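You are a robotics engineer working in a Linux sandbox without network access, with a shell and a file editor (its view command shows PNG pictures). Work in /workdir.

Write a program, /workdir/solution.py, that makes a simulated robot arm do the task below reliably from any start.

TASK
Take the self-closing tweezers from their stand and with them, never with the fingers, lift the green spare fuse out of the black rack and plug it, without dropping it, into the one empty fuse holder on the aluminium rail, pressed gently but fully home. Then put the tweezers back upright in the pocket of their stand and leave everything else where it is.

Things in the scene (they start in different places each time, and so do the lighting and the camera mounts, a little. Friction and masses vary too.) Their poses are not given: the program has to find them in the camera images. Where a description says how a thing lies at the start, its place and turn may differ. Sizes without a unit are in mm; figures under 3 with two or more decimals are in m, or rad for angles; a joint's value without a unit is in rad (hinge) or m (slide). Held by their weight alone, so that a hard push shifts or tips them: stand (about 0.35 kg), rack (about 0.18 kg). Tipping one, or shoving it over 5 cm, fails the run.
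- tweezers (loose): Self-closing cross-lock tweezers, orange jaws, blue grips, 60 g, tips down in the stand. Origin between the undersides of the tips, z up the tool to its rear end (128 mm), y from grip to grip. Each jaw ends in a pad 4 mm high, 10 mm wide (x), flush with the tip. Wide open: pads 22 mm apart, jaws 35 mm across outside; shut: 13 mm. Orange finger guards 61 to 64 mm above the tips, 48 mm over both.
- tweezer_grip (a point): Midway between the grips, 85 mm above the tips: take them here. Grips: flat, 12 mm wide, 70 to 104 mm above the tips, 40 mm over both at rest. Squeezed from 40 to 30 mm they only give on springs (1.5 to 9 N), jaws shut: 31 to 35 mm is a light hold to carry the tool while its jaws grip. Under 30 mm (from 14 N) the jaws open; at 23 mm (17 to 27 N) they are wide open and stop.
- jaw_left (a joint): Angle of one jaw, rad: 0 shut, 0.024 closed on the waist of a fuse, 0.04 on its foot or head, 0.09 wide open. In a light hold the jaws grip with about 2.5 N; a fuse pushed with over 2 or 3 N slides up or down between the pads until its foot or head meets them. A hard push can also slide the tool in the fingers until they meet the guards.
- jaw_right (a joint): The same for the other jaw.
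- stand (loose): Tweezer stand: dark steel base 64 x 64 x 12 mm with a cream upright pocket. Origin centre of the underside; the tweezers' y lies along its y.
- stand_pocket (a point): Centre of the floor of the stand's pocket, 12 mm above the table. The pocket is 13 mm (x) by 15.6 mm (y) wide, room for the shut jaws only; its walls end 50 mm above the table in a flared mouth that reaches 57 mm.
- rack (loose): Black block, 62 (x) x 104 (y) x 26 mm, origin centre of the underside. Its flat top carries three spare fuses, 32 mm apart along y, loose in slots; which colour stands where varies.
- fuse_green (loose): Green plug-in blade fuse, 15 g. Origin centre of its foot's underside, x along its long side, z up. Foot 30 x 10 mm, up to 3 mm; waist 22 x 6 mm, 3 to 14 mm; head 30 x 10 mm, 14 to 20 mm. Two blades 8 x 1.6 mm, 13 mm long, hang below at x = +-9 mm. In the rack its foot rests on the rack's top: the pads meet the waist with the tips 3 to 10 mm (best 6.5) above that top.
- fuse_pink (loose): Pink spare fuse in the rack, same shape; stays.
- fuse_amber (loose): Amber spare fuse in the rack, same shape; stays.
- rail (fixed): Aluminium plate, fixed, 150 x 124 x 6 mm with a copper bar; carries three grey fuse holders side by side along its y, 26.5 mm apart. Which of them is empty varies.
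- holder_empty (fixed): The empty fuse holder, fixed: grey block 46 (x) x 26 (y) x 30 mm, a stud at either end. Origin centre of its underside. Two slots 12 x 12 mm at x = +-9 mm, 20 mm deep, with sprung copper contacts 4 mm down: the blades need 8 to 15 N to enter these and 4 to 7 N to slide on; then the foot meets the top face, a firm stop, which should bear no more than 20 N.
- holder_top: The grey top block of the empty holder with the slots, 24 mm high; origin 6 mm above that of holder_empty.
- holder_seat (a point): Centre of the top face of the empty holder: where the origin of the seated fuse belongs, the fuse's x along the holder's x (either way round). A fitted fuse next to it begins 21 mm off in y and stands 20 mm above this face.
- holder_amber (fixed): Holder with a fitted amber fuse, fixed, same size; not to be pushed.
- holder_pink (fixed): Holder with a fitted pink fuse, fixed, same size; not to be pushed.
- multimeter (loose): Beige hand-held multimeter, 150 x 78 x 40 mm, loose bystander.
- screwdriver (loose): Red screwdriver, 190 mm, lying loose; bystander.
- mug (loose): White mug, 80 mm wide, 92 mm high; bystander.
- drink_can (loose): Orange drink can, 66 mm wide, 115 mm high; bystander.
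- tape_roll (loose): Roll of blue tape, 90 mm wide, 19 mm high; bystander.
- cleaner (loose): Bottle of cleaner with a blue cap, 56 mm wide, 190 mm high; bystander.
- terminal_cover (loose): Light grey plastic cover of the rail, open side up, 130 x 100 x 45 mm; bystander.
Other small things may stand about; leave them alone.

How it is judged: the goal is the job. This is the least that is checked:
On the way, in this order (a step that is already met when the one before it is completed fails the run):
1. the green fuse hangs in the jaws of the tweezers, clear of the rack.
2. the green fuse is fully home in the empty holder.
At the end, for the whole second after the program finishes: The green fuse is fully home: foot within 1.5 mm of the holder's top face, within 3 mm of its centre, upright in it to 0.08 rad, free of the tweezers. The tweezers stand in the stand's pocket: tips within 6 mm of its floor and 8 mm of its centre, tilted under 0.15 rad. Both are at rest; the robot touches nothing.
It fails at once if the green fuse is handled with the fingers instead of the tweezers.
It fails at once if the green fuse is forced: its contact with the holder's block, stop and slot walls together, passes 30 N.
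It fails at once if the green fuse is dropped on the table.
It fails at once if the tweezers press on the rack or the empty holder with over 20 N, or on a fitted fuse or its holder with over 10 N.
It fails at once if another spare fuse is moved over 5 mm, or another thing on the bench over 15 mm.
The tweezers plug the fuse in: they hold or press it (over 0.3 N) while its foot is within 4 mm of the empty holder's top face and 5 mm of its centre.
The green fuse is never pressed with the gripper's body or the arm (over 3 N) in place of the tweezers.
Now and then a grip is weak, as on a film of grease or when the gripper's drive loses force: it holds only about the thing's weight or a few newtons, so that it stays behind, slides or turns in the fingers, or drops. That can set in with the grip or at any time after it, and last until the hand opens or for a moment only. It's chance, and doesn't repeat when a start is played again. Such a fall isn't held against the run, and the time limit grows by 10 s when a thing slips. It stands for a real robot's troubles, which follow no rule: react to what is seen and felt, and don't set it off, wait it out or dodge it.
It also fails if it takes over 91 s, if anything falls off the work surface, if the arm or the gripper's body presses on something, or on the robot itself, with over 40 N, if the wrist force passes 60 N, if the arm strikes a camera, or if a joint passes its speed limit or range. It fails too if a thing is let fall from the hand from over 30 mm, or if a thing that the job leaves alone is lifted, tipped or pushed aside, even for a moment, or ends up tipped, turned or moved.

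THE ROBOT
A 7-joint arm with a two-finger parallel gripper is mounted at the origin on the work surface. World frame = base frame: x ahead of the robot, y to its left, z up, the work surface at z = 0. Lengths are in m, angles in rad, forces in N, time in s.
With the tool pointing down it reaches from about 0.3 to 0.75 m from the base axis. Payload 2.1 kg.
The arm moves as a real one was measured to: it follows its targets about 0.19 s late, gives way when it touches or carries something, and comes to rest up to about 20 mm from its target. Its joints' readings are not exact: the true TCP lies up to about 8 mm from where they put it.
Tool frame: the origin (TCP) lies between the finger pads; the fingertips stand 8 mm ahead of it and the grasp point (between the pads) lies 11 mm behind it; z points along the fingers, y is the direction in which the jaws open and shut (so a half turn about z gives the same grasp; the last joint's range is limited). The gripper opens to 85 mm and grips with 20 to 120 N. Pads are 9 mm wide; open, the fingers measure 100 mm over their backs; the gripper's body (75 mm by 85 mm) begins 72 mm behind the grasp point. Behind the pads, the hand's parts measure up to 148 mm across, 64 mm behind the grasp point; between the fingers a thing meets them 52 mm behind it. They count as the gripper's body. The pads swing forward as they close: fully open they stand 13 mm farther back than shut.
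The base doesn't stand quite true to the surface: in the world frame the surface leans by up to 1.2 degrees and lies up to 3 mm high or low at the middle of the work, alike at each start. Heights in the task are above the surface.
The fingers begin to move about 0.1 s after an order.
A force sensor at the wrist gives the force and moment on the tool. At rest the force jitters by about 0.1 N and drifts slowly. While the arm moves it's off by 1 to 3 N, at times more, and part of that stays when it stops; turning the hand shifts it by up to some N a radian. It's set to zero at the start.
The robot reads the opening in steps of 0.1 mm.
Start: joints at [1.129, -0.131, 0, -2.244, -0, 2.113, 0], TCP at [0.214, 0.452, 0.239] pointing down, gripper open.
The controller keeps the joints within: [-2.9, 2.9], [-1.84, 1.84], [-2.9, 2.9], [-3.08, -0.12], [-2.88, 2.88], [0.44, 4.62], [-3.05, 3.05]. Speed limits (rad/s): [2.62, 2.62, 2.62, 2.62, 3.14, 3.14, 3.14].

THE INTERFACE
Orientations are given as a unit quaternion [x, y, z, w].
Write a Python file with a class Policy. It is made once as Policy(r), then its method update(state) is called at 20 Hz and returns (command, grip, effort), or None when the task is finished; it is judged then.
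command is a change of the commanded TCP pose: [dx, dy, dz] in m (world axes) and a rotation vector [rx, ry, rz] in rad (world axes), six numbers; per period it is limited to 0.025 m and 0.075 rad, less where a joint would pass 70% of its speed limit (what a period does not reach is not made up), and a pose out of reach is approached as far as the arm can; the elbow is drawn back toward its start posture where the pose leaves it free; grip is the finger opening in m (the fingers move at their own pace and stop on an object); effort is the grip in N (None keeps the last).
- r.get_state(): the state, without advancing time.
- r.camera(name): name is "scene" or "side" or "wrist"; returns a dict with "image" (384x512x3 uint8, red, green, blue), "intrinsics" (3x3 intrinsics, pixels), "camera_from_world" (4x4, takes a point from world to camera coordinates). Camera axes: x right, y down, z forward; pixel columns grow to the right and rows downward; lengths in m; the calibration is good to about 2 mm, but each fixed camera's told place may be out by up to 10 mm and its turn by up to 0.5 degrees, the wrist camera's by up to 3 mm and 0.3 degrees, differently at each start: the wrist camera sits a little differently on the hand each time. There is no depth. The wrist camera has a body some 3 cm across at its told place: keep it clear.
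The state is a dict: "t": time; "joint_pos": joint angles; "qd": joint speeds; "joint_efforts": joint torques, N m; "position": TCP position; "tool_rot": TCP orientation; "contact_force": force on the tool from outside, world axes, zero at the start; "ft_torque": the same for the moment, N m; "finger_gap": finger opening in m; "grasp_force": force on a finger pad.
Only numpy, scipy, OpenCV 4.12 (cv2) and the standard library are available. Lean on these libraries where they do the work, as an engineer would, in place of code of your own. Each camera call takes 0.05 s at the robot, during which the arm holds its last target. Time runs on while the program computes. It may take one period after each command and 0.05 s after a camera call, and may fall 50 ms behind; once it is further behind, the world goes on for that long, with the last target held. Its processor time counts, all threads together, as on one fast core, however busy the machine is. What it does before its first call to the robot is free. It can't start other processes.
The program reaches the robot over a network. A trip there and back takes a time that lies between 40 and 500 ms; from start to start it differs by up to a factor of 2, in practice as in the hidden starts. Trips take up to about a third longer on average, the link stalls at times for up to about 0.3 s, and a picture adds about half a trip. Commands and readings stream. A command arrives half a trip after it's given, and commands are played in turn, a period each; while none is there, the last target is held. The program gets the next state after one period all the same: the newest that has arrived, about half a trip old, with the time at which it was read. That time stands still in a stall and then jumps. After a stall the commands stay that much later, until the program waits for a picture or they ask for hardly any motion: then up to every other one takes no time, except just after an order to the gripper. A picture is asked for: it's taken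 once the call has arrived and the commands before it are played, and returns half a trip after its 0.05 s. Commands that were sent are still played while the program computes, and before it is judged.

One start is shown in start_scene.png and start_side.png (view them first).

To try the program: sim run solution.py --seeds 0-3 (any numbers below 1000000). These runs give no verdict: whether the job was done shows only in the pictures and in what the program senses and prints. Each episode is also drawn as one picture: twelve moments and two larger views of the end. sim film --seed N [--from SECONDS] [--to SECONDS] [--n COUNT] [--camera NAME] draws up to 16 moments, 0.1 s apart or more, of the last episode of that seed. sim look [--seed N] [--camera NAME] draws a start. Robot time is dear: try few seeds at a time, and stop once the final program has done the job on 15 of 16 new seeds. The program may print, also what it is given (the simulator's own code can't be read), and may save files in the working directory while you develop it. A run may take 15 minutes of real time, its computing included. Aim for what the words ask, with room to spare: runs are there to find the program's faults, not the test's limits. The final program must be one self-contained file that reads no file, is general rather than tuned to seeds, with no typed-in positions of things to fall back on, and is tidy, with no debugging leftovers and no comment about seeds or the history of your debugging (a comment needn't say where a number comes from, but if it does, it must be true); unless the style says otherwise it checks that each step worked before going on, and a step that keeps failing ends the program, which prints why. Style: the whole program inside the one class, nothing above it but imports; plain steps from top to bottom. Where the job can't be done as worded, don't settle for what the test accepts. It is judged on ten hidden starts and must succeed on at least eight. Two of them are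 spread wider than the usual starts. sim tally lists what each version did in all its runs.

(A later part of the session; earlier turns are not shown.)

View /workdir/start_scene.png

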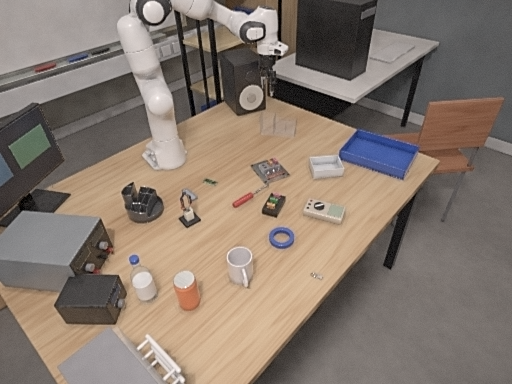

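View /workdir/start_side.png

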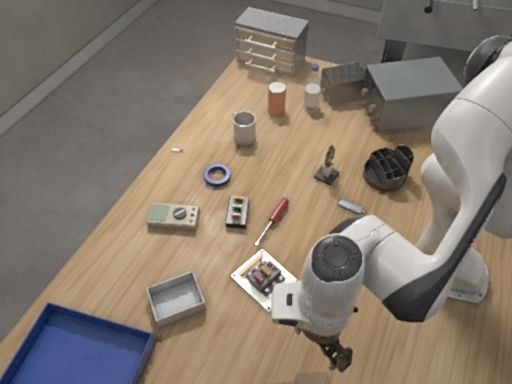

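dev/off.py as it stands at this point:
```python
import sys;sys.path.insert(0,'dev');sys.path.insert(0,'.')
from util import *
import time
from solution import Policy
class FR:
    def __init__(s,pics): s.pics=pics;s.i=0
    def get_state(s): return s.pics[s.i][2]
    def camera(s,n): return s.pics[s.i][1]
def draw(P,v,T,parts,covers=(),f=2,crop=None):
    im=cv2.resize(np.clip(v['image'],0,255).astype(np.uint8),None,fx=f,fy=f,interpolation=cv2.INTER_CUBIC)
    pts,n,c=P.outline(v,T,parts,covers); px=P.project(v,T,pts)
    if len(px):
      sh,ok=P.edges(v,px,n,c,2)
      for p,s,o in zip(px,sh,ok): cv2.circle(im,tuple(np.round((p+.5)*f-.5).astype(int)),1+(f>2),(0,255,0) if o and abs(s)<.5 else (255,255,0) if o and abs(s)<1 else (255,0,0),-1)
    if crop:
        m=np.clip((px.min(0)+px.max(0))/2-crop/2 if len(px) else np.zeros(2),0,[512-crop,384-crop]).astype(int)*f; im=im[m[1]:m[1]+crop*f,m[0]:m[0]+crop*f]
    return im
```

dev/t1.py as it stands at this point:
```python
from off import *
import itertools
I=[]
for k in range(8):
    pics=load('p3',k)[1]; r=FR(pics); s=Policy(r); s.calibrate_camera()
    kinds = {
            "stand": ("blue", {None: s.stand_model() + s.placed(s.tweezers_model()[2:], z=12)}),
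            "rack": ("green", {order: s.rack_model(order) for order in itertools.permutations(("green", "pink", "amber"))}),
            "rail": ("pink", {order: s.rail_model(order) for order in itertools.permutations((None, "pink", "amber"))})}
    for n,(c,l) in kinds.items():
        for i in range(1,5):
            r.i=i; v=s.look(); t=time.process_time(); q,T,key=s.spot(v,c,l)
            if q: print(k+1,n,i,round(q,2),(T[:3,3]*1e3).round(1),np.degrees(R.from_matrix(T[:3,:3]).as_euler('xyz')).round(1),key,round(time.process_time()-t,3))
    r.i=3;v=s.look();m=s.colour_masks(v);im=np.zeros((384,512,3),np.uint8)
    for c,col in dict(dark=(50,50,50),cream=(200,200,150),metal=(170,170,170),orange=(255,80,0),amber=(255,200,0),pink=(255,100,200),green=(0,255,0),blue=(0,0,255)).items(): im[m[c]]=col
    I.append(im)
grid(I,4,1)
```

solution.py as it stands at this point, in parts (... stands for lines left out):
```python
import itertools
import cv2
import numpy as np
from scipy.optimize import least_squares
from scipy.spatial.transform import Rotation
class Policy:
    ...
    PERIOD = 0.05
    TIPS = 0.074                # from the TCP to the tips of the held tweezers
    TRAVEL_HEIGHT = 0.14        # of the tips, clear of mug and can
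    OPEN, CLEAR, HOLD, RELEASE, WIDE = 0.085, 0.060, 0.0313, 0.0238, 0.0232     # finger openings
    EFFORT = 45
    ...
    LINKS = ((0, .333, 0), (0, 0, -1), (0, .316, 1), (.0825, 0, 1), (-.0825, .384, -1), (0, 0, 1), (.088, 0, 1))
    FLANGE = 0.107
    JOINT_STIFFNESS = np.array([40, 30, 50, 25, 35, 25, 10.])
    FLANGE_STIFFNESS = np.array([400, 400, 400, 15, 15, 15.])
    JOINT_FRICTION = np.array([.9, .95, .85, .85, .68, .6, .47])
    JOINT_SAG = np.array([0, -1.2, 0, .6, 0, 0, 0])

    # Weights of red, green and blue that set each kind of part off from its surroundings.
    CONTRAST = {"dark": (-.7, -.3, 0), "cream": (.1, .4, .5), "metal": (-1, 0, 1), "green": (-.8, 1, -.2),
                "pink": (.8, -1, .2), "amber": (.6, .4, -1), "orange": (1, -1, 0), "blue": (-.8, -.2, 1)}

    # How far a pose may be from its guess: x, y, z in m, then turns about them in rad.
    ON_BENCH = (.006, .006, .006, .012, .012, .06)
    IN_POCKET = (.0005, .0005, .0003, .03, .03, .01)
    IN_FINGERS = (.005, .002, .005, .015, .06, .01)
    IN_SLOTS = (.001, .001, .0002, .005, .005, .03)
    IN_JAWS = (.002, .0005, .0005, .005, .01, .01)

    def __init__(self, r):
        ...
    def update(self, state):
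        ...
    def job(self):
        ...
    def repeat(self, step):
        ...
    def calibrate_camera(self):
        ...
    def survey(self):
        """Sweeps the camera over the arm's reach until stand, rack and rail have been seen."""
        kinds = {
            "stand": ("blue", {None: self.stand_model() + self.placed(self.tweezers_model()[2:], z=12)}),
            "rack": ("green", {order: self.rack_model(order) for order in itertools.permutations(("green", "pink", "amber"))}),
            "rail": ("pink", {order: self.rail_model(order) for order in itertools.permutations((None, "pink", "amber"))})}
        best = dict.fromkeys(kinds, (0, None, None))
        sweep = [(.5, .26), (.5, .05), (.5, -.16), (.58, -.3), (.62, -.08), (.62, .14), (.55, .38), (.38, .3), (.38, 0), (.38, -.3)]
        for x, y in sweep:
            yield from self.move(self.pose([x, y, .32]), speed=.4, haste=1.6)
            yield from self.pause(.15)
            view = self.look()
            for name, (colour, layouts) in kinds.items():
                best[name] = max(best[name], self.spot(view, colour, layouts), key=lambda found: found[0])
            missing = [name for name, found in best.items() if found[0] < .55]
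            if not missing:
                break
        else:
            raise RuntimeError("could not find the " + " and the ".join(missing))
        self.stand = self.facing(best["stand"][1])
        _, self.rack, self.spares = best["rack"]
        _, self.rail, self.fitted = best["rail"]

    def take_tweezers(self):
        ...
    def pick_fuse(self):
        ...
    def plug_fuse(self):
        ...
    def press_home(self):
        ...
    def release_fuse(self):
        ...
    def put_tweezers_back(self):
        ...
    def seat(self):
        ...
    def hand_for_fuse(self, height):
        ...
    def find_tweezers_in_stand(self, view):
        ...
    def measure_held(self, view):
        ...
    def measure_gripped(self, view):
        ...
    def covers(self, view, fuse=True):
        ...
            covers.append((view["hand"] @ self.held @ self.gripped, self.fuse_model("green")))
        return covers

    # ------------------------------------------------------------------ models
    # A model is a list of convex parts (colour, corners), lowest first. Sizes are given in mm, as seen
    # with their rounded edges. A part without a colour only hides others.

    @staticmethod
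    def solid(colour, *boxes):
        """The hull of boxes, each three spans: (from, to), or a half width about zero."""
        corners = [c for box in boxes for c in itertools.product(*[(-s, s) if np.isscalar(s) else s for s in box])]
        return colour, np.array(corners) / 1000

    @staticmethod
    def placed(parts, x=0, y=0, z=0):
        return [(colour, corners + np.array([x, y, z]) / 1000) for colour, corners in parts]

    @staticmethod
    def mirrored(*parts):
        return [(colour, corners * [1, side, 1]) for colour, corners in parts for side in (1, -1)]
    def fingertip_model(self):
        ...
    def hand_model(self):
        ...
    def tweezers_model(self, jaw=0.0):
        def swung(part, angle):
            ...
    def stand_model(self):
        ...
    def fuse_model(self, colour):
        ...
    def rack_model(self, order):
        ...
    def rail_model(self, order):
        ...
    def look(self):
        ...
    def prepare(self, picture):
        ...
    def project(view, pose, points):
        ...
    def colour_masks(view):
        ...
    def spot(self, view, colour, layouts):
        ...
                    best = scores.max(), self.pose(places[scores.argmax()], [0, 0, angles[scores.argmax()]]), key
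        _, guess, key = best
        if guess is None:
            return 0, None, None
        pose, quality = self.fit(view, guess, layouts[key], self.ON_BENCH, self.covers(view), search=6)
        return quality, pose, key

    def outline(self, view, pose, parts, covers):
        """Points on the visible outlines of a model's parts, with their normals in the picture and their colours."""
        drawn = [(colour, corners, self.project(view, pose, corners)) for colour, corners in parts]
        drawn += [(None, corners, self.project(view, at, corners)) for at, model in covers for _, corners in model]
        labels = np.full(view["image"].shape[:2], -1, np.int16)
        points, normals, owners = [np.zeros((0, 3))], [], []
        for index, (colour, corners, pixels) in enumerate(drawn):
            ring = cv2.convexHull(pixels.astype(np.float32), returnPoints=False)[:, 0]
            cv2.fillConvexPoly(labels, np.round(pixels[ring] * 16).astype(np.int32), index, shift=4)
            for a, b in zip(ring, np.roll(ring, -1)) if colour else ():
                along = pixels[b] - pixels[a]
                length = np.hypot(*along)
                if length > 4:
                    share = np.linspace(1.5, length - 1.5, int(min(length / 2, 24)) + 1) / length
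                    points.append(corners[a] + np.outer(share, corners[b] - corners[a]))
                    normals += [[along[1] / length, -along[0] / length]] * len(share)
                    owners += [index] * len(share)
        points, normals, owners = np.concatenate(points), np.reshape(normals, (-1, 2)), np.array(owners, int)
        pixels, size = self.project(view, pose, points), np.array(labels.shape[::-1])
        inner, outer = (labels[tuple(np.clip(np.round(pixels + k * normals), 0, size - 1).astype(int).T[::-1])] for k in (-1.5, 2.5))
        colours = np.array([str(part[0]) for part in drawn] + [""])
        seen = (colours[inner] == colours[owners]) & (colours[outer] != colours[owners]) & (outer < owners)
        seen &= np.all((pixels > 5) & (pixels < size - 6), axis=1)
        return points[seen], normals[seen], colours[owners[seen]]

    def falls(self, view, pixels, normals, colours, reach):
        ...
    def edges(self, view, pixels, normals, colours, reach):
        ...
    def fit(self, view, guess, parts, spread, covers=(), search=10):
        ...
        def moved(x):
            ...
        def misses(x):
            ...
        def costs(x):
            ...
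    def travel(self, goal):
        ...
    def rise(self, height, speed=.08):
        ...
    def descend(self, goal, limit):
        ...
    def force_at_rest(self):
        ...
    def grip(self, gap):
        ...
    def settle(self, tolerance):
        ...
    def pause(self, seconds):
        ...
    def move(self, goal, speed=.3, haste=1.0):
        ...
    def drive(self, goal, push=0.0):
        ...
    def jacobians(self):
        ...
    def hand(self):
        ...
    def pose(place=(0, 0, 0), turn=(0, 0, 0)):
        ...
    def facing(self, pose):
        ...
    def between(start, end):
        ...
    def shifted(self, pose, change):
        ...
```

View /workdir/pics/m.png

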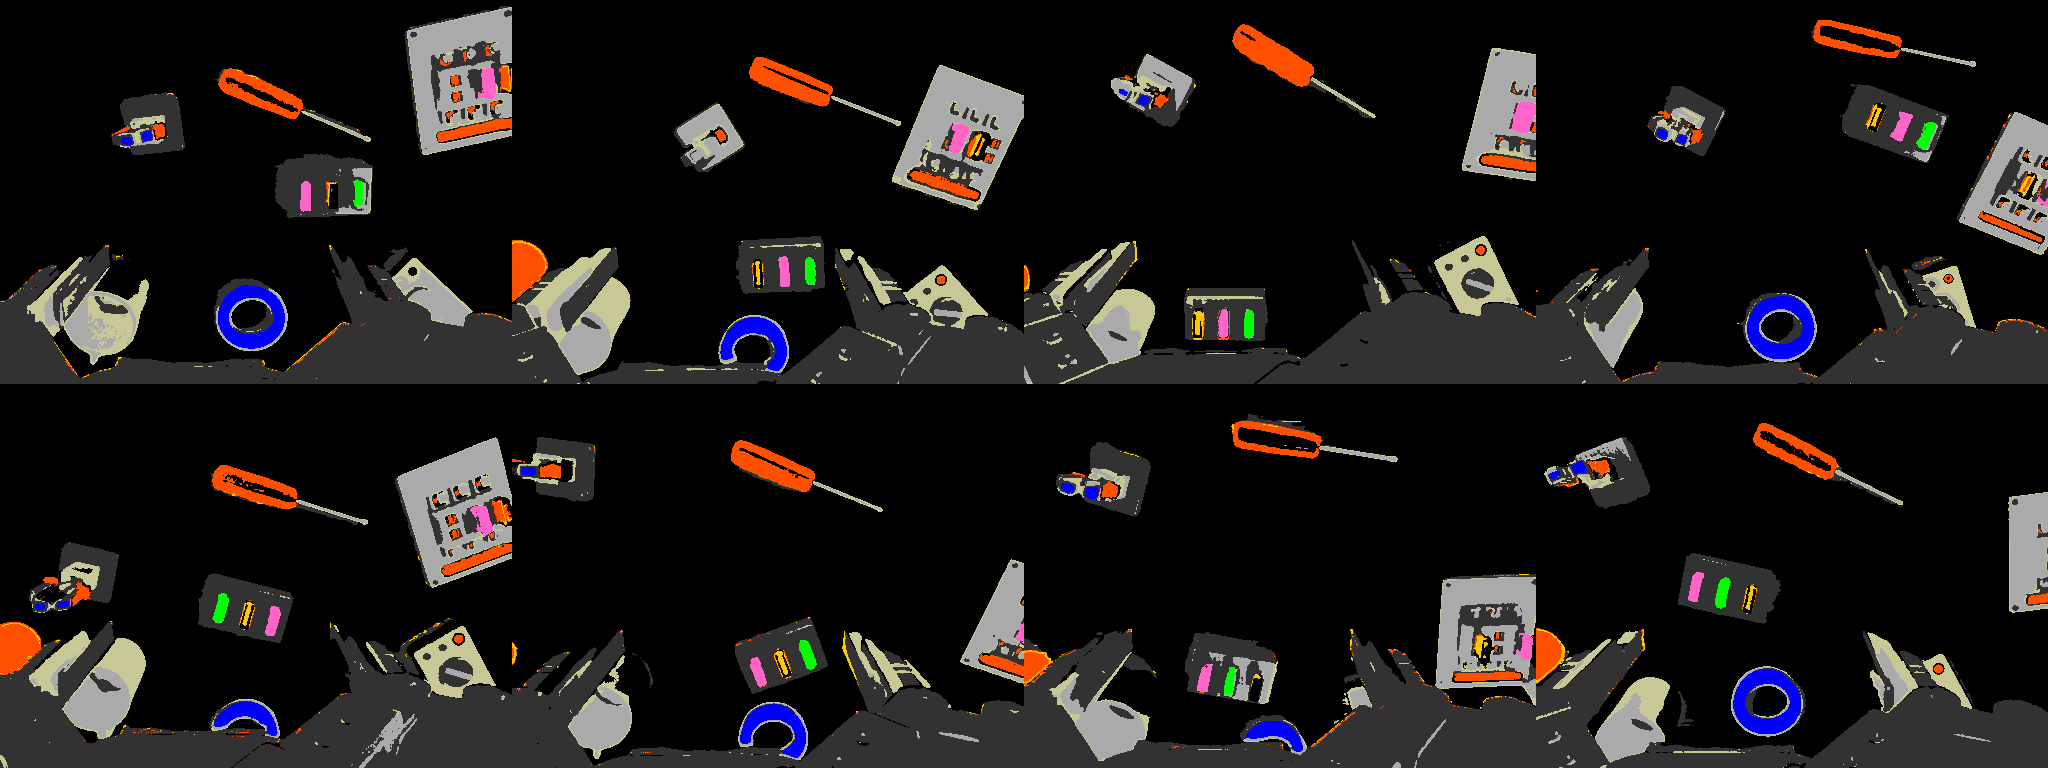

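```bash
cd /workdir; cat > dev/t2.py <<'E'
from off import *
import itertools
K={1:[(.487,-.153,8),(.5475,.036,1.1,'pag'),(.4267,.2,11.9,'-pa')],2:[(.487,-.141,33),(.641,-.033,2.4,'apg'),(.491,.186,-19.3,'pa-')],3:[(.423,-.191,-28.5),(.7128,-.1185,-.7,'apg'),(.463,.255,-8.4,'p-a')],4:[(.458,-.175,-28),(.463,.07,-20.2,'apg'),(.5517,.247,-22.5,'ap-')],
5:[(.5457,-.2617,-15),(.59,-.064,-15.3,'gap'),(.485,.2034,21.2,'-pa')],7:[(.43,-.244,-19),(.674,-.1165,-12.5,'pga')],8:[None,(.557,-.135,-14,'pga'),(.525,.2835,6.6,'-pa')],6:[None,(.651,-.038,20.3,'pag'),(.6326,.284,-20.6,'pa-')]}
N=dict(p='pink',a='amber',g='green');S={}
for k,o in K.items():
    pics=load('p3',k-1)[1]; r=FR(pics); s=Policy(r); s.calibrate_camera()
    for j,e in enumerate(o):
      if e is None: continue
      m=[lambda:s.stand_model() + s.placed(s.tweezers_model()[2:], z=12),lambda:s.rack_model([N[c] for c in e[3]]),lambda:s.rail_model([N.get(c) for c in e[3]])][j]()
      for i in range(1,5):
        r.i=i;v=s.look();T,q=s.fit(v,s.pose([e[0],e[1],-.003],[0,0,np.radians(e[2])]),m,s.ON_BENCH,s.covers(v),16)
        px=s.project(v,T,np.zeros((1,3)))[0]
        if not(50<px[0]<460 and 40<px[1]<240): continue
        print(k,j,i,round(q,2),end=' | ')
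        im=v['image']/np.median(v['image'][:240:6,::6],axis=(0,1))
        for c,co in dict(m[::-1] if j==2 else m).items() if j!=2 else dict(m[:3]+m[-6:]).items():
            if c:
                top=co[co[:,2]==co[:,2].max()]; p=top.mean(0) if c not in('dark','metal') or len(co)>8 else .8*top[0]+.2*top.mean(0)
                u=s.project(v,T,p[None])[0].round().astype(int); x=im[np.clip(u[1],0,383),np.clip(u[0],0,511)]; S.setdefault((j,c),[]).append([np.log(x[0]/x[1]),np.log(x[2]/x[1]),np.log(x[1])])
for k,x in S.items(): print('\n',k,np.percentile(x,[0,10,50,90,100],axis=0).T.round(2).tolist(),end='')
E
python3 dev/t2.py
```

```text
1 0 3 0.3 | 1 0 4 0.2 | 1 1 2 0.77 | 1 1 3 0.86 | 1 2 1 0.8 | 1 2 2 0.85 | 2 0 3 0.81 | 2 0 4 0.5 | 2 2 1 0.83 | 2 2 2 0.73 | 2 2 3 0.66 | 3 0 3 0.96 | 3 0 4 0.91 | 3 2 1 0.79 | 3 2 2 0.73 | 4 0 3 0.95 | 4 0 4 0.76 | 4 1 2 0.81 | 4 1 3 0.94 | 4 2 1 0.79 | 4 2 2 0.73 | 5 0 3 0.96 | 5 0 4 0.95 | 5 1 2 0.94 | 5 1 3 0.85 | 5 1 4 0.94 | 5 2 1 0.91 | 5 2 2 0.8 | 7 0 3 0.93 | 7 0 4 0.91 | 8 1 3 0.83 | 8 1 4 0.96 | 8 2 1 0.78 | 8 2 2 0.79 | 
 (0, 'dark') [[-0.23, -0.2, -0.19, -0.02, -0.01], [0.04, 0.14, 0.27, 0.33, 0.33], [-1.39, -1.34, -0.85, -0.47, -0.46]]
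 (0, 'cream') [[-0.35, -0.18, -0.03, -0.01, -0.0], [0.03, 0.08, 0.14, 0.45, 0.67], [-1.5, -0.97, -0.65, -0.28, 0.09]]
 (0, 'orange') [[-0.1, -0.08, 0.03, 0.19, 0.32], [-0.09, -0.04, 0.18, 0.31, 0.39], [-1.27, -0.94, -0.7, -0.12, 0.1]]
 (0, 'blue') [[-0.33, -0.3, -0.25, -0.0, 0.01], [-0.02, 0.03, 0.5, 0.57, 0.62], [-0.9, -0.82, -0.65, -0.03, 0.05]]
 (1, 'dark') [[-0.18, -0.17, -0.15, -0.14, -0.14], [0.21, 0.21, 0.23, 0.24, 0.24], [-1.28, -1.2, -0.92, -0.88, -0.8]]
 (1, 'pink') [[-0.06, 0.13, 0.27, 0.31, 0.32], [0.13, 0.31, 0.36, 0.37, 0.38], [-0.49, -0.47, -0.43, -0.28, -0.2]]
 (1, 'amber') [[0.09, 0.1, 0.14, 0.16, 0.19], [-0.32, -0.28, -0.22, -0.15, -0.07], [-0.38, -0.35, -0.27, -0.2, -0.16]]
 (1, 'green') [[-0.75, -0.74, -0.69, -0.54, -0.5], [-0.33, -0.28, -0.25, -0.08, -0.06], [-0.33, -0.28, -0.23, -0.12, -0.08]]
 (2, 'metal') [[-0.23, -0.22, -0.18, -0.17, -0.15], [0.24, 0.24, 0.25, 0.27, 0.29], [-0.1, -0.06, 0.12, 0.27, 0.28]]
 (2, 'orange') [[0.23, 0.24, 0.27, 0.29, 0.29], [-0.09, -0.07, -0.04, -0.03, 0.0], [-0.62, -0.6, -0.43, -0.25, -0.19]]
 (2, 'dark') [[-0.25, -0.23, -0.18, -0.15, -0.15], [0.2, 0.22, 0.24, 0.27, 0.31], [-1.31, -1.18, -0.78, -0.5, -0.48]]
 (2, 'pink') [[0.22, 0.23, 0.26, 0.31, 0.33], [0.34, 0.34, 0.36, 0.37, 0.38], [-0.56, -0.53, -0.42, -0.38, -0.32]]
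 (2, 'amber') [[0.09, 0.12, 0.14, 0.15, 0.17], [-0.29, -0.27, -0.19, -0.16, -0.09], [-0.34, -0.34, -0.3, -0.2, -0.19]]
```

```bash
cd /workdir; python3 - <<'E'
s=open('solution.py').read()
a=s.index("    @staticmethod\n    def colour_masks");b=s.index("    def outline(")
s=s[:a]+'''    def colour_masks(self, view):
        """Which pixels have which colour, judged against the bench that fills most of the picture."""
        if "masks" not in view:
            r, g, b = cv2.split(np.log((view["image"] + 1) / np.median(view["image"][:240:6, ::6], axis=(0, 1))))
            nearest = np.argmin([(r - g - red) ** 2 + (b - g - blue) ** 2 for red, blue in self.TINTS.values()], axis=0)
            masks = {colour: (nearest == i) & (g > -1.6) for i, colour in enumerate(self.TINTS)}
            masks.update(dark=~masks["wood"] & (g < -.3), cream=masks["metal"])
            view["masks"] = {colour: mask.astype(np.float32) for colour, mask in masks.items()}
        return view["masks"]

    def spot(self, view, colour, layouts):
        """Tries each layout, at every turn, on each small blob of a colour. Returns (quality, pose, layout's key)."""
        masks, matrix = self.colour_masks(view), view["matrix"]
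        _, labels, stats, centres = cv2.connectedComponentsWithStats(masks[colour].astype(np.uint8))
        small = (stats[:, cv2.CC_STAT_AREA] > 15) & (stats[:, cv2.CC_STAT_AREA] < 700)
        spots = np.r_[centres[small], 5 * np.argwhere(small[labels[::5, ::5]])[:, ::-1]]
        angles = np.radians(np.arange(0, 360, 6))
        turns = Rotation.from_euler("z", angles).as_matrix()
        guesses = []
        for key, parts in layouts.items() if len(spots) else ():
            tops = [(c, corners[corners[:, 2] == corners[:, 2].max()]) for c, corners in parts if c]
            anchor = [top for c, top in tops if c == colour][-1].mean(axis=0)
            level = np.c_[matrix[:, :2], matrix[:, 2] * anchor[2] + matrix[:, 3]]
            places = cv2.perspectiveTransform(spots[None], np.linalg.inv(level))[0]
            places = np.c_[places, np.full(len(places), anchor[2])][:, None] - turns @ anchor
            marks = {"wood": [tops[0][1] * [1.25, 1.25, 0]]}
            for c, top in tops:
                marks.setdefault(c, []).append(np.unique(.7 * top + .3 * top.mean(axis=0), axis=0))
            scores = 0
            for c, points in marks.items():
                points = np.concatenate(points) @ turns.transpose(0, 2, 1) + places[:, :, None]
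                pixels = self.project(view, np.eye(4), points.reshape(-1, 3)).reshape(len(spots), -1, 2)
                hits = cv2.remap(masks[c], pixels.astype(np.float32), None, cv2.INTER_LINEAR)
                scores = scores + hits.reshape(len(spots), len(angles), -1).mean(axis=2) / len(marks)
            i, j = np.unravel_index(scores.argmax(), scores.shape)
            guesses.append((scores[i, j], self.pose(places[i, j], [0, 0, angles[j]]), key))
        score, guess, key = max(guesses, key=lambda g: g[0], default=(0, None, None))
        if score < .4:
            return 0, None, None
        pose, quality = self.fit(view, guess, layouts[key], self.ON_BENCH, self.covers(view), search=6)
        view["dbg"] = sorted(round(float(g[0]), 2) for g in guesses)[::-1], quality
        return min(score, quality), pose, key

'''+s[b:]
s=s.replace('''    # How far a pose may''','''    # Logarithms of red / green and blue / green, less those of the bench.
    TINTS = {"wood": (0, 0), "metal": (-.17, .22), "green": (-.65, -.2), "pink": (.27, .36), "amber": (.14, -.2),
             "orange": (.3, -.04), "blue": (-.28, .5), "red": (.8, .3)}

    # How far a pose may''')
s=s.replace('''        kinds = {
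            "stand": ("blue", {None: self.stand_model() + self.placed(self.tweezers_model()[2:], z=12)}),''','''        tweezers = self.tweezers_model()[2:]
        tweezers[-1:-1] = self.mirrored(self.solid("blue", (6, (11, 20), (110, 110))))
        kinds = {
            "stand": ("blue", {None: self.stand_model() + self.placed(tweezers, z=12)}),''')
open('solution.py','w').write(s)
s=open('dev/t1.py').read()
s=s.replace("    kinds = {","    tw=s.tweezers_model()[2:];tw[-1:-1]=s.mirrored(s.solid('blue', (6, (11, 20), (110, 110))))\n    kinds = {").replace("s.placed(s.tweezers_model()[2:]","s.placed(tw").replace("im[m[c]]","im[m[c]>0]").replace("-t,3))","-t,3),v['dbg'])")
open('dev/t1.py','w').write(s)
E
OMP_NUM_THREADS=1 OPENBLAS_NUM_THREADS=1 python3 dev/t1.py
```

```text
1 stand 3 0.71 [ 466.2 -175.2   -5.6] [-1.6 -0.6  5.4] None 0.023 ([0.71], np.float64(0.8415841584158416))
1 stand 4 0.73 [ 462.4 -173.2   -7.7] [-0.5 -0.4  5.9] None 0.032 ([0.73], np.float64(0.8369565217391305))
1 rack 1 0.23 [557.4 101.8   2.3] [ -0.1   0.1 -10.2] ('green', 'amber', 'pink') 0.038 ([0.5, 0.5, 0.45, 0.45, 0.42, 0.42], np.float64(0.22705314009661837))
1 rack 2 0.78 [548.7  35.8   1.9] [   0.5    0.1 -178.9] ('green', 'amber', 'pink') 0.035 ([0.96, 0.96, 0.64, 0.64, 0.6, 0.6], np.float64(0.7824427480916031))
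1 rack 3 0.86 [545.8  35.2  -3.1] [   0.6   -0.  -178.9] ('green', 'amber', 'pink') 0.03 ([0.86, 0.86, 0.62, 0.62, 0.58, 0.58], np.float64(0.8709677419354839))
1 rail 1 0.68 [426.6 199.7  -4.8] [-0.4 -0.7 11.8] (None, 'pink', 'amber') 0.054 ([0.68, 0.66, 0.53, 0.52, 0.44, 0.43], np.float64(0.7867298578199052))
1 rail 2 0.67 [423.5 198.9  -6.5] [-1.2 -0.3 11.8] (None, 'pink', 'amber') 0.069 ([0.67, 0.66, 0.53, 0.52, 0.47, 0.46], np.float64(0.8433179723502304))
1 rail 3 0.57 [418.9 197.8  -4.9] [-0.1 -0.1 12.3] (None, 'pink', 'amber') 0.08 ([0.57, 0.56, 0.45, 0.45, 0.41, 0.41], np.float64(0.6507936507936508))
2 stand 3 0.63 [ 478.  -120.2    0.3] [ -0.2   0.9 120.8] None 0.025 ([0.66], np.float64(0.6349206349206349))
2 rack 2 0.68 [645.7 -32.9   2.4] [   0.2    0.4 -177.4] ('green', 'pink', 'amber') 0.033 ([0.68, 0.68, 0.64, 0.64, 0.53, 0.53], np.float64(0.9323308270676691))
2 rack 3 0.82 [641.2 -33.4   1.1] [   0.5    0.4 -177.6] ('green', 'pink', 'amber') 0.03 ([0.88, 0.88, 0.77, 0.77, 0.55, 0.55], np.float64(0.8244514106583072))
2 rack 4 0.88 [637.2 -33.2  -2.7] [   0.6    0.1 -177.6] ('green', 'pink', 'amber') 0.029 ([0.88, 0.88, 0.66, 0.66, 0.52, 0.52], np.float64(0.8841463414634146))
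2 rail 1 0.71 [495.1 185.   -7. ] [  0.   -0.7 -19.4] ('pink', 'amber', None) 0.05 ([0.71, 0.69, 0.6, 0.59, 0.58, 0.57], np.float64(0.8271954674220963))
2 rail 2 0.63 [490.3 186.9  -4.1] [  0.1  -0.4 -19.4] ('pink', 'amber', None) 0.065 ([0.63, 0.62, 0.54, 0.53, 0.53, 0.53], np.float64(0.7317073170731707))
2 rail 3 0.62 [486.7 187.3  -9.2] [ -0.8  -0.7 -18.2] ('pink', 'amber', None) 0.089 ([0.62, 0.61, 0.54, 0.53, 0.5, 0.49], np.float64(0.6763005780346821))
2 rail 4 0.28 [632.9 -64.6  -1.1] [ 0.1 -0.   2.5] (None, 'amber', 'pink') 0.061 ([0.5, 0.5, 0.48, 0.48, 0.38, 0.38], np.float64(0.27672955974842767))
3 stand 3 0.69 [ 424.7 -191.    -4. ] [  0.2   0.9 151. ] None 0.021 ([0.69], np.float64(0.8181818181818182))
3 stand 4 0.73 [ 420.2 -190.3   -2.5] [  0.1   0.7 151.5] None 0.026 ([0.73], np.float64(0.7939914163090128))
3 rack 3 0.83 [ 712.8 -118.6    2.4] [  0.3   0.5 179.2] ('green', 'pink', 'amber') 0.032 ([0.92, 0.92, 0.68, 0.68, 0.55, 0.55], np.float64(0.8299319727891157))
3 rail 1 0.62 [464.8 253.   -6.5] [-0.3 -0.5 -8.5] ('pink', None, 'amber') 0.048 ([0.62, 0.61, 0.52, 0.51, 0.48, 0.47], np.float64(0.781021897810219))
3 rail 2 0.64 [461.3 254.1 -10.9] [-0.5 -0.3 -8.4] ('pink', None, 'amber') 0.065 ([0.64, 0.63, 0.52, 0.51, 0.47, 0.46], np.float64(0.7621621621621621))
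3 rail 3 0.17 [ 706.2 -117.     1.9] [ -0.   -0.  179.4] (None, 'pink', 'amber') 0.079 ([0.49, 0.49, 0.47, 0.47, 0.42, 0.42], np.float64(0.1702127659574468))
4 stand 3 0.75 [ 458.2 -174.8   -3.2] [  0.1   0.7 152. ] None 0.024 ([0.75], np.float64(0.8225806451612904))
4 stand 4 0.71 [ 454.4 -174.4   -1.3] [ -0.3   0.9 151.8] None 0.026 ([0.71], np.float64(0.7925311203319502))
4 rack 1 0.6 [480.6 102.3  -0.3] [  0.4  -0.1 -20. ] ('pink', 'green', 'amber') 0.035 ([0.65, 0.65, 0.6, 0.6, 0.5, 0.5], np.float64(0.599009900990099))
4 rack 2 0.8 [466.6  70.8  -1.5] [  0.5   0.7 159.9] ('green', 'pink', 'amber') 0.032 ([0.95, 0.95, 0.7, 0.7, 0.6, 0.6], np.float64(0.8024691358024691))
4 rack 3 0.93 [463.3  69.8  -1.8] [ -0.4  -0.6 -20.2] ('amber', 'pink', 'green') 0.031 ([0.93, 0.93, 0.67, 0.67, 0.58, 0.58], np.float64(0.9566929133858267))
4 rail 1 0.72 [551.7 246.9  -5.2] [ -0.1  -0.6 -22.6] ('amber', 'pink', None) 0.07 ([0.72, 0.71, 0.61, 0.6, 0.5, 0.49], np.float64(0.7853535353535354))
4 rail 2 0.65 [548.  248.   -6.7] [ -0.3  -0.7 -22.4] ('amber', 'pink', None) 0.065 ([0.65, 0.64, 0.56, 0.55, 0.5, 0.49], np.float64(0.7349397590361446))
4 rail 3 0.24 [452.3  41.8   0.2] [ -0.1   0.  159.7] ('pink', 'amber', None) 0.061 ([0.48, 0.48, 0.48, 0.48, 0.39, 0.39], np.float64(0.24060150375939848))
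5 stand 3 0.72 [ 545.7 -261.6   -5.9] [  0.1   0.4 165.3] None 0.022 ([0.72], np.float64(0.8214285714285714))
5 stand 4 0.69 [ 541.1 -259.1   -3.4] [  0.7   0.6 165.2] None 0.021 ([0.69], np.float64(0.8737373737373737))
5 rack 2 0.82 [592.8 -63.1   2.7] [ -0.3  -0.3 -15.3] ('green', 'amber', 'pink') 0.033 ([0.82, 0.82, 0.63, 0.63, 0.57, 0.57], np.float64(0.930635838150289))
5 rack 3 0.85 [589.7 -63.9   0.5] [ -0.4  -0.3 -15.3] ('green', 'amber', 'pink') 0.029 ([0.95, 0.95, 0.61, 0.61, 0.6, 0.6], np.float64(0.8484848484848485))
5 rack 4 0.91 [585.8 -64.5  -1.4] [ -0.5  -0.3 -15.3] ('green', 'amber', 'pink') 0.033 ([0.91, 0.91, 0.66, 0.66, 0.6, 0.6], np.float64(0.9375))
5 rail 1 0.72 [484.7 203.4  -5.8] [-0.7 -0.6 21.2] (None, 'pink', 'amber') 0.05 ([0.72, 0.71, 0.64, 0.63, 0.5, 0.5], np.float64(0.898936170212766))
5 rail 2 0.66 [481.3 203.8  -6.1] [-1.1 -0.4 21.2] (None, 'pink', 'amber') 0.055 ([0.66, 0.64, 0.61, 0.61, 0.48, 0.48], np.float64(0.7980295566502463))
5 rail 3 0.6 [478.2 206.3 -10.4] [-0.2  0.1 21.4] (None, 'pink', 'amber') 0.069 ([0.6, 0.58, 0.49, 0.48, 0.44, 0.43], np.float64(0.8673469387755102))
5 rail 4 0.16 [587.2 -66.7   1.7] [ -0.   -0.1 177.7] ('pink', 'amber', None) 0.053 ([0.44, 0.44, 0.43, 0.43, 0.35, 0.35], np.float64(0.15925925925925927))
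6 stand 3 0.29 [ 417.6 -260.5    3.3] [ 0.1 -0.4 -0.3] None 0.027 ([0.58], np.float64(0.292))
6 stand 4 0.7 [ 411.5 -288.2    1. ] [  0.7   0.6 171.4] None 0.023 ([0.7], np.float64(0.8554216867469879))
6 rack 2 0.7 [655.4 -37.3   2.7] [   0.3    0.2 -159.5] ('green', 'amber', 'pink') 0.033 ([0.7, 0.7, 0.6, 0.6, 0.54, 0.54], np.float64(0.9482758620689655))
6 rack 3 0.86 [651.1 -38.2   0.9] [   0.8    0.2 -159.8] ('green', 'amber', 'pink') 0.03 ([0.93, 0.93, 0.6, 0.6, 0.58, 0.58], np.float64(0.8552188552188552))
6 rack 4 0.79 [647.1 -37.7  -3.2] [   0.6   -0.1 -159.8] ('green', 'amber', 'pink') 0.027 ([0.79, 0.79, 0.66, 0.66, 0.55, 0.55], np.float64(0.9224806201550387))
6 rail 1 0.68 [632.6 284.2  -4.8] [ -0.3  -0.2 -20.6] ('pink', 'amber', None) 0.046 ([0.68, 0.67, 0.62, 0.62, 0.55, 0.53], np.float64(0.7513227513227513))
6 rail 2 0.45 [626.4 285.   -4.6] [ -0.3  -0.2 -18.9] ('pink', 'amber', None) 0.049 ([0.45, 0.45, 0.38, 0.38, 0.37, 0.37], np.float64(0.8211920529801324))
6 rail 3 0.17 [645.7 -38.    0.5] [  -0.1    0.  -157.2] (None, 'amber', 'pink') 0.066 ([0.47, 0.47, 0.46, 0.46, 0.4, 0.4], np.float64(0.16566265060240964))
6 rail 4 0.23 [640.3 -72.6   2.9] [  -0.1   -0.1 -142.1] ('amber', 'pink', None) 0.045 ([0.49, 0.49, 0.44, 0.44, 0.41, 0.41], np.float64(0.23493975903614459))
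7 stand 3 0.72 [ 432.9 -245.6   -6.3] [  0.1   0.8 160.9] None 0.023 ([0.72], np.float64(0.8076923076923077))
7 stand 4 0.68 [ 427.7 -243.7    0.6] [  0.4   0.8 161.5] None 0.022 ([0.68], np.float64(0.8516949152542372))
7 rack 3 0.77 [ 674.1 -116.4    3.1] [ -0.4  -0.2 -12.5] ('pink', 'green', 'amber') 0.03 ([0.77, 0.77, 0.68, 0.68, 0.5, 0.5], np.float64(0.7993827160493827))
7 rail 1 0.66 [642.  216.6  -2.7] [-0.5 -0.9  1. ] ('amber', None, 'pink') 0.041 ([0.66, 0.66, 0.53, 0.52, 0.49, 0.49], np.float64(0.8371335504885994))
7 rail 3 0.56 [632.5 218.   -4.4] [0.  0.1 1.6] ('amber', None, 'pink') 0.064 ([0.56, 0.56, 0.45, 0.45, 0.42, 0.42], np.float64(0.65625))
8 stand 3 0.72 [ 419.4 -262.8    0.1] [ 0.2 -0.2 20.1] None 0.023 ([0.72], np.float64(0.7799043062200957))
8 stand 4 0.71 [ 415.8 -262.8    1.3] [-0.8 -0.2 19.7] None 0.022 ([0.71], np.float64(0.8695652173913043))
8 rack 2 0.52 [ 569.2 -102.3    3.6] [ -0.   -0.2 -13.6] ('green', 'amber', 'pink') 0.033 ([0.62, 0.62, 0.58, 0.58, 0.56, 0.56], np.float64(0.5223880597014925))
8 rack 3 0.84 [ 558.6 -134.4    2.4] [  0.   -0.2 -13.9] ('pink', 'green', 'amber') 0.033 ([0.88, 0.88, 0.7, 0.7, 0.6, 0.6], np.float64(0.8360128617363344))
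8 rack 4 0.97 [ 554.8 -135.4    1.2] [  0.3   0.1 166. ] ('amber', 'green', 'pink') 0.033 ([0.97, 0.97, 0.7, 0.7, 0.69, 0.69], np.float64(0.9661016949152542))
8 rail 1 0.72 [528.  282.7  -4.7] [-0.4 -0.5  6.4] (None, 'pink', 'amber') 0.042 ([0.72, 0.7, 0.55, 0.54, 0.47, 0.47], np.float64(0.7704081632653061))
8 rail 2 0.77 [525.2 283.6  -8.1] [-0.6 -0.6  6.6] (None, 'pink', 'amber') 0.053 ([0.77, 0.76, 0.62, 0.61, 0.51, 0.51], np.float64(0.7844311377245509))
8 rail 4 0.13 [ 562.3 -147.2   -3.8] [ -0.1   0.  -40. ] ('pink', None, 'amber') 0.058 ([0.43, 0.43, 0.41, 0.41, 0.39, 0.39], np.float64(0.13175675675675674))
```

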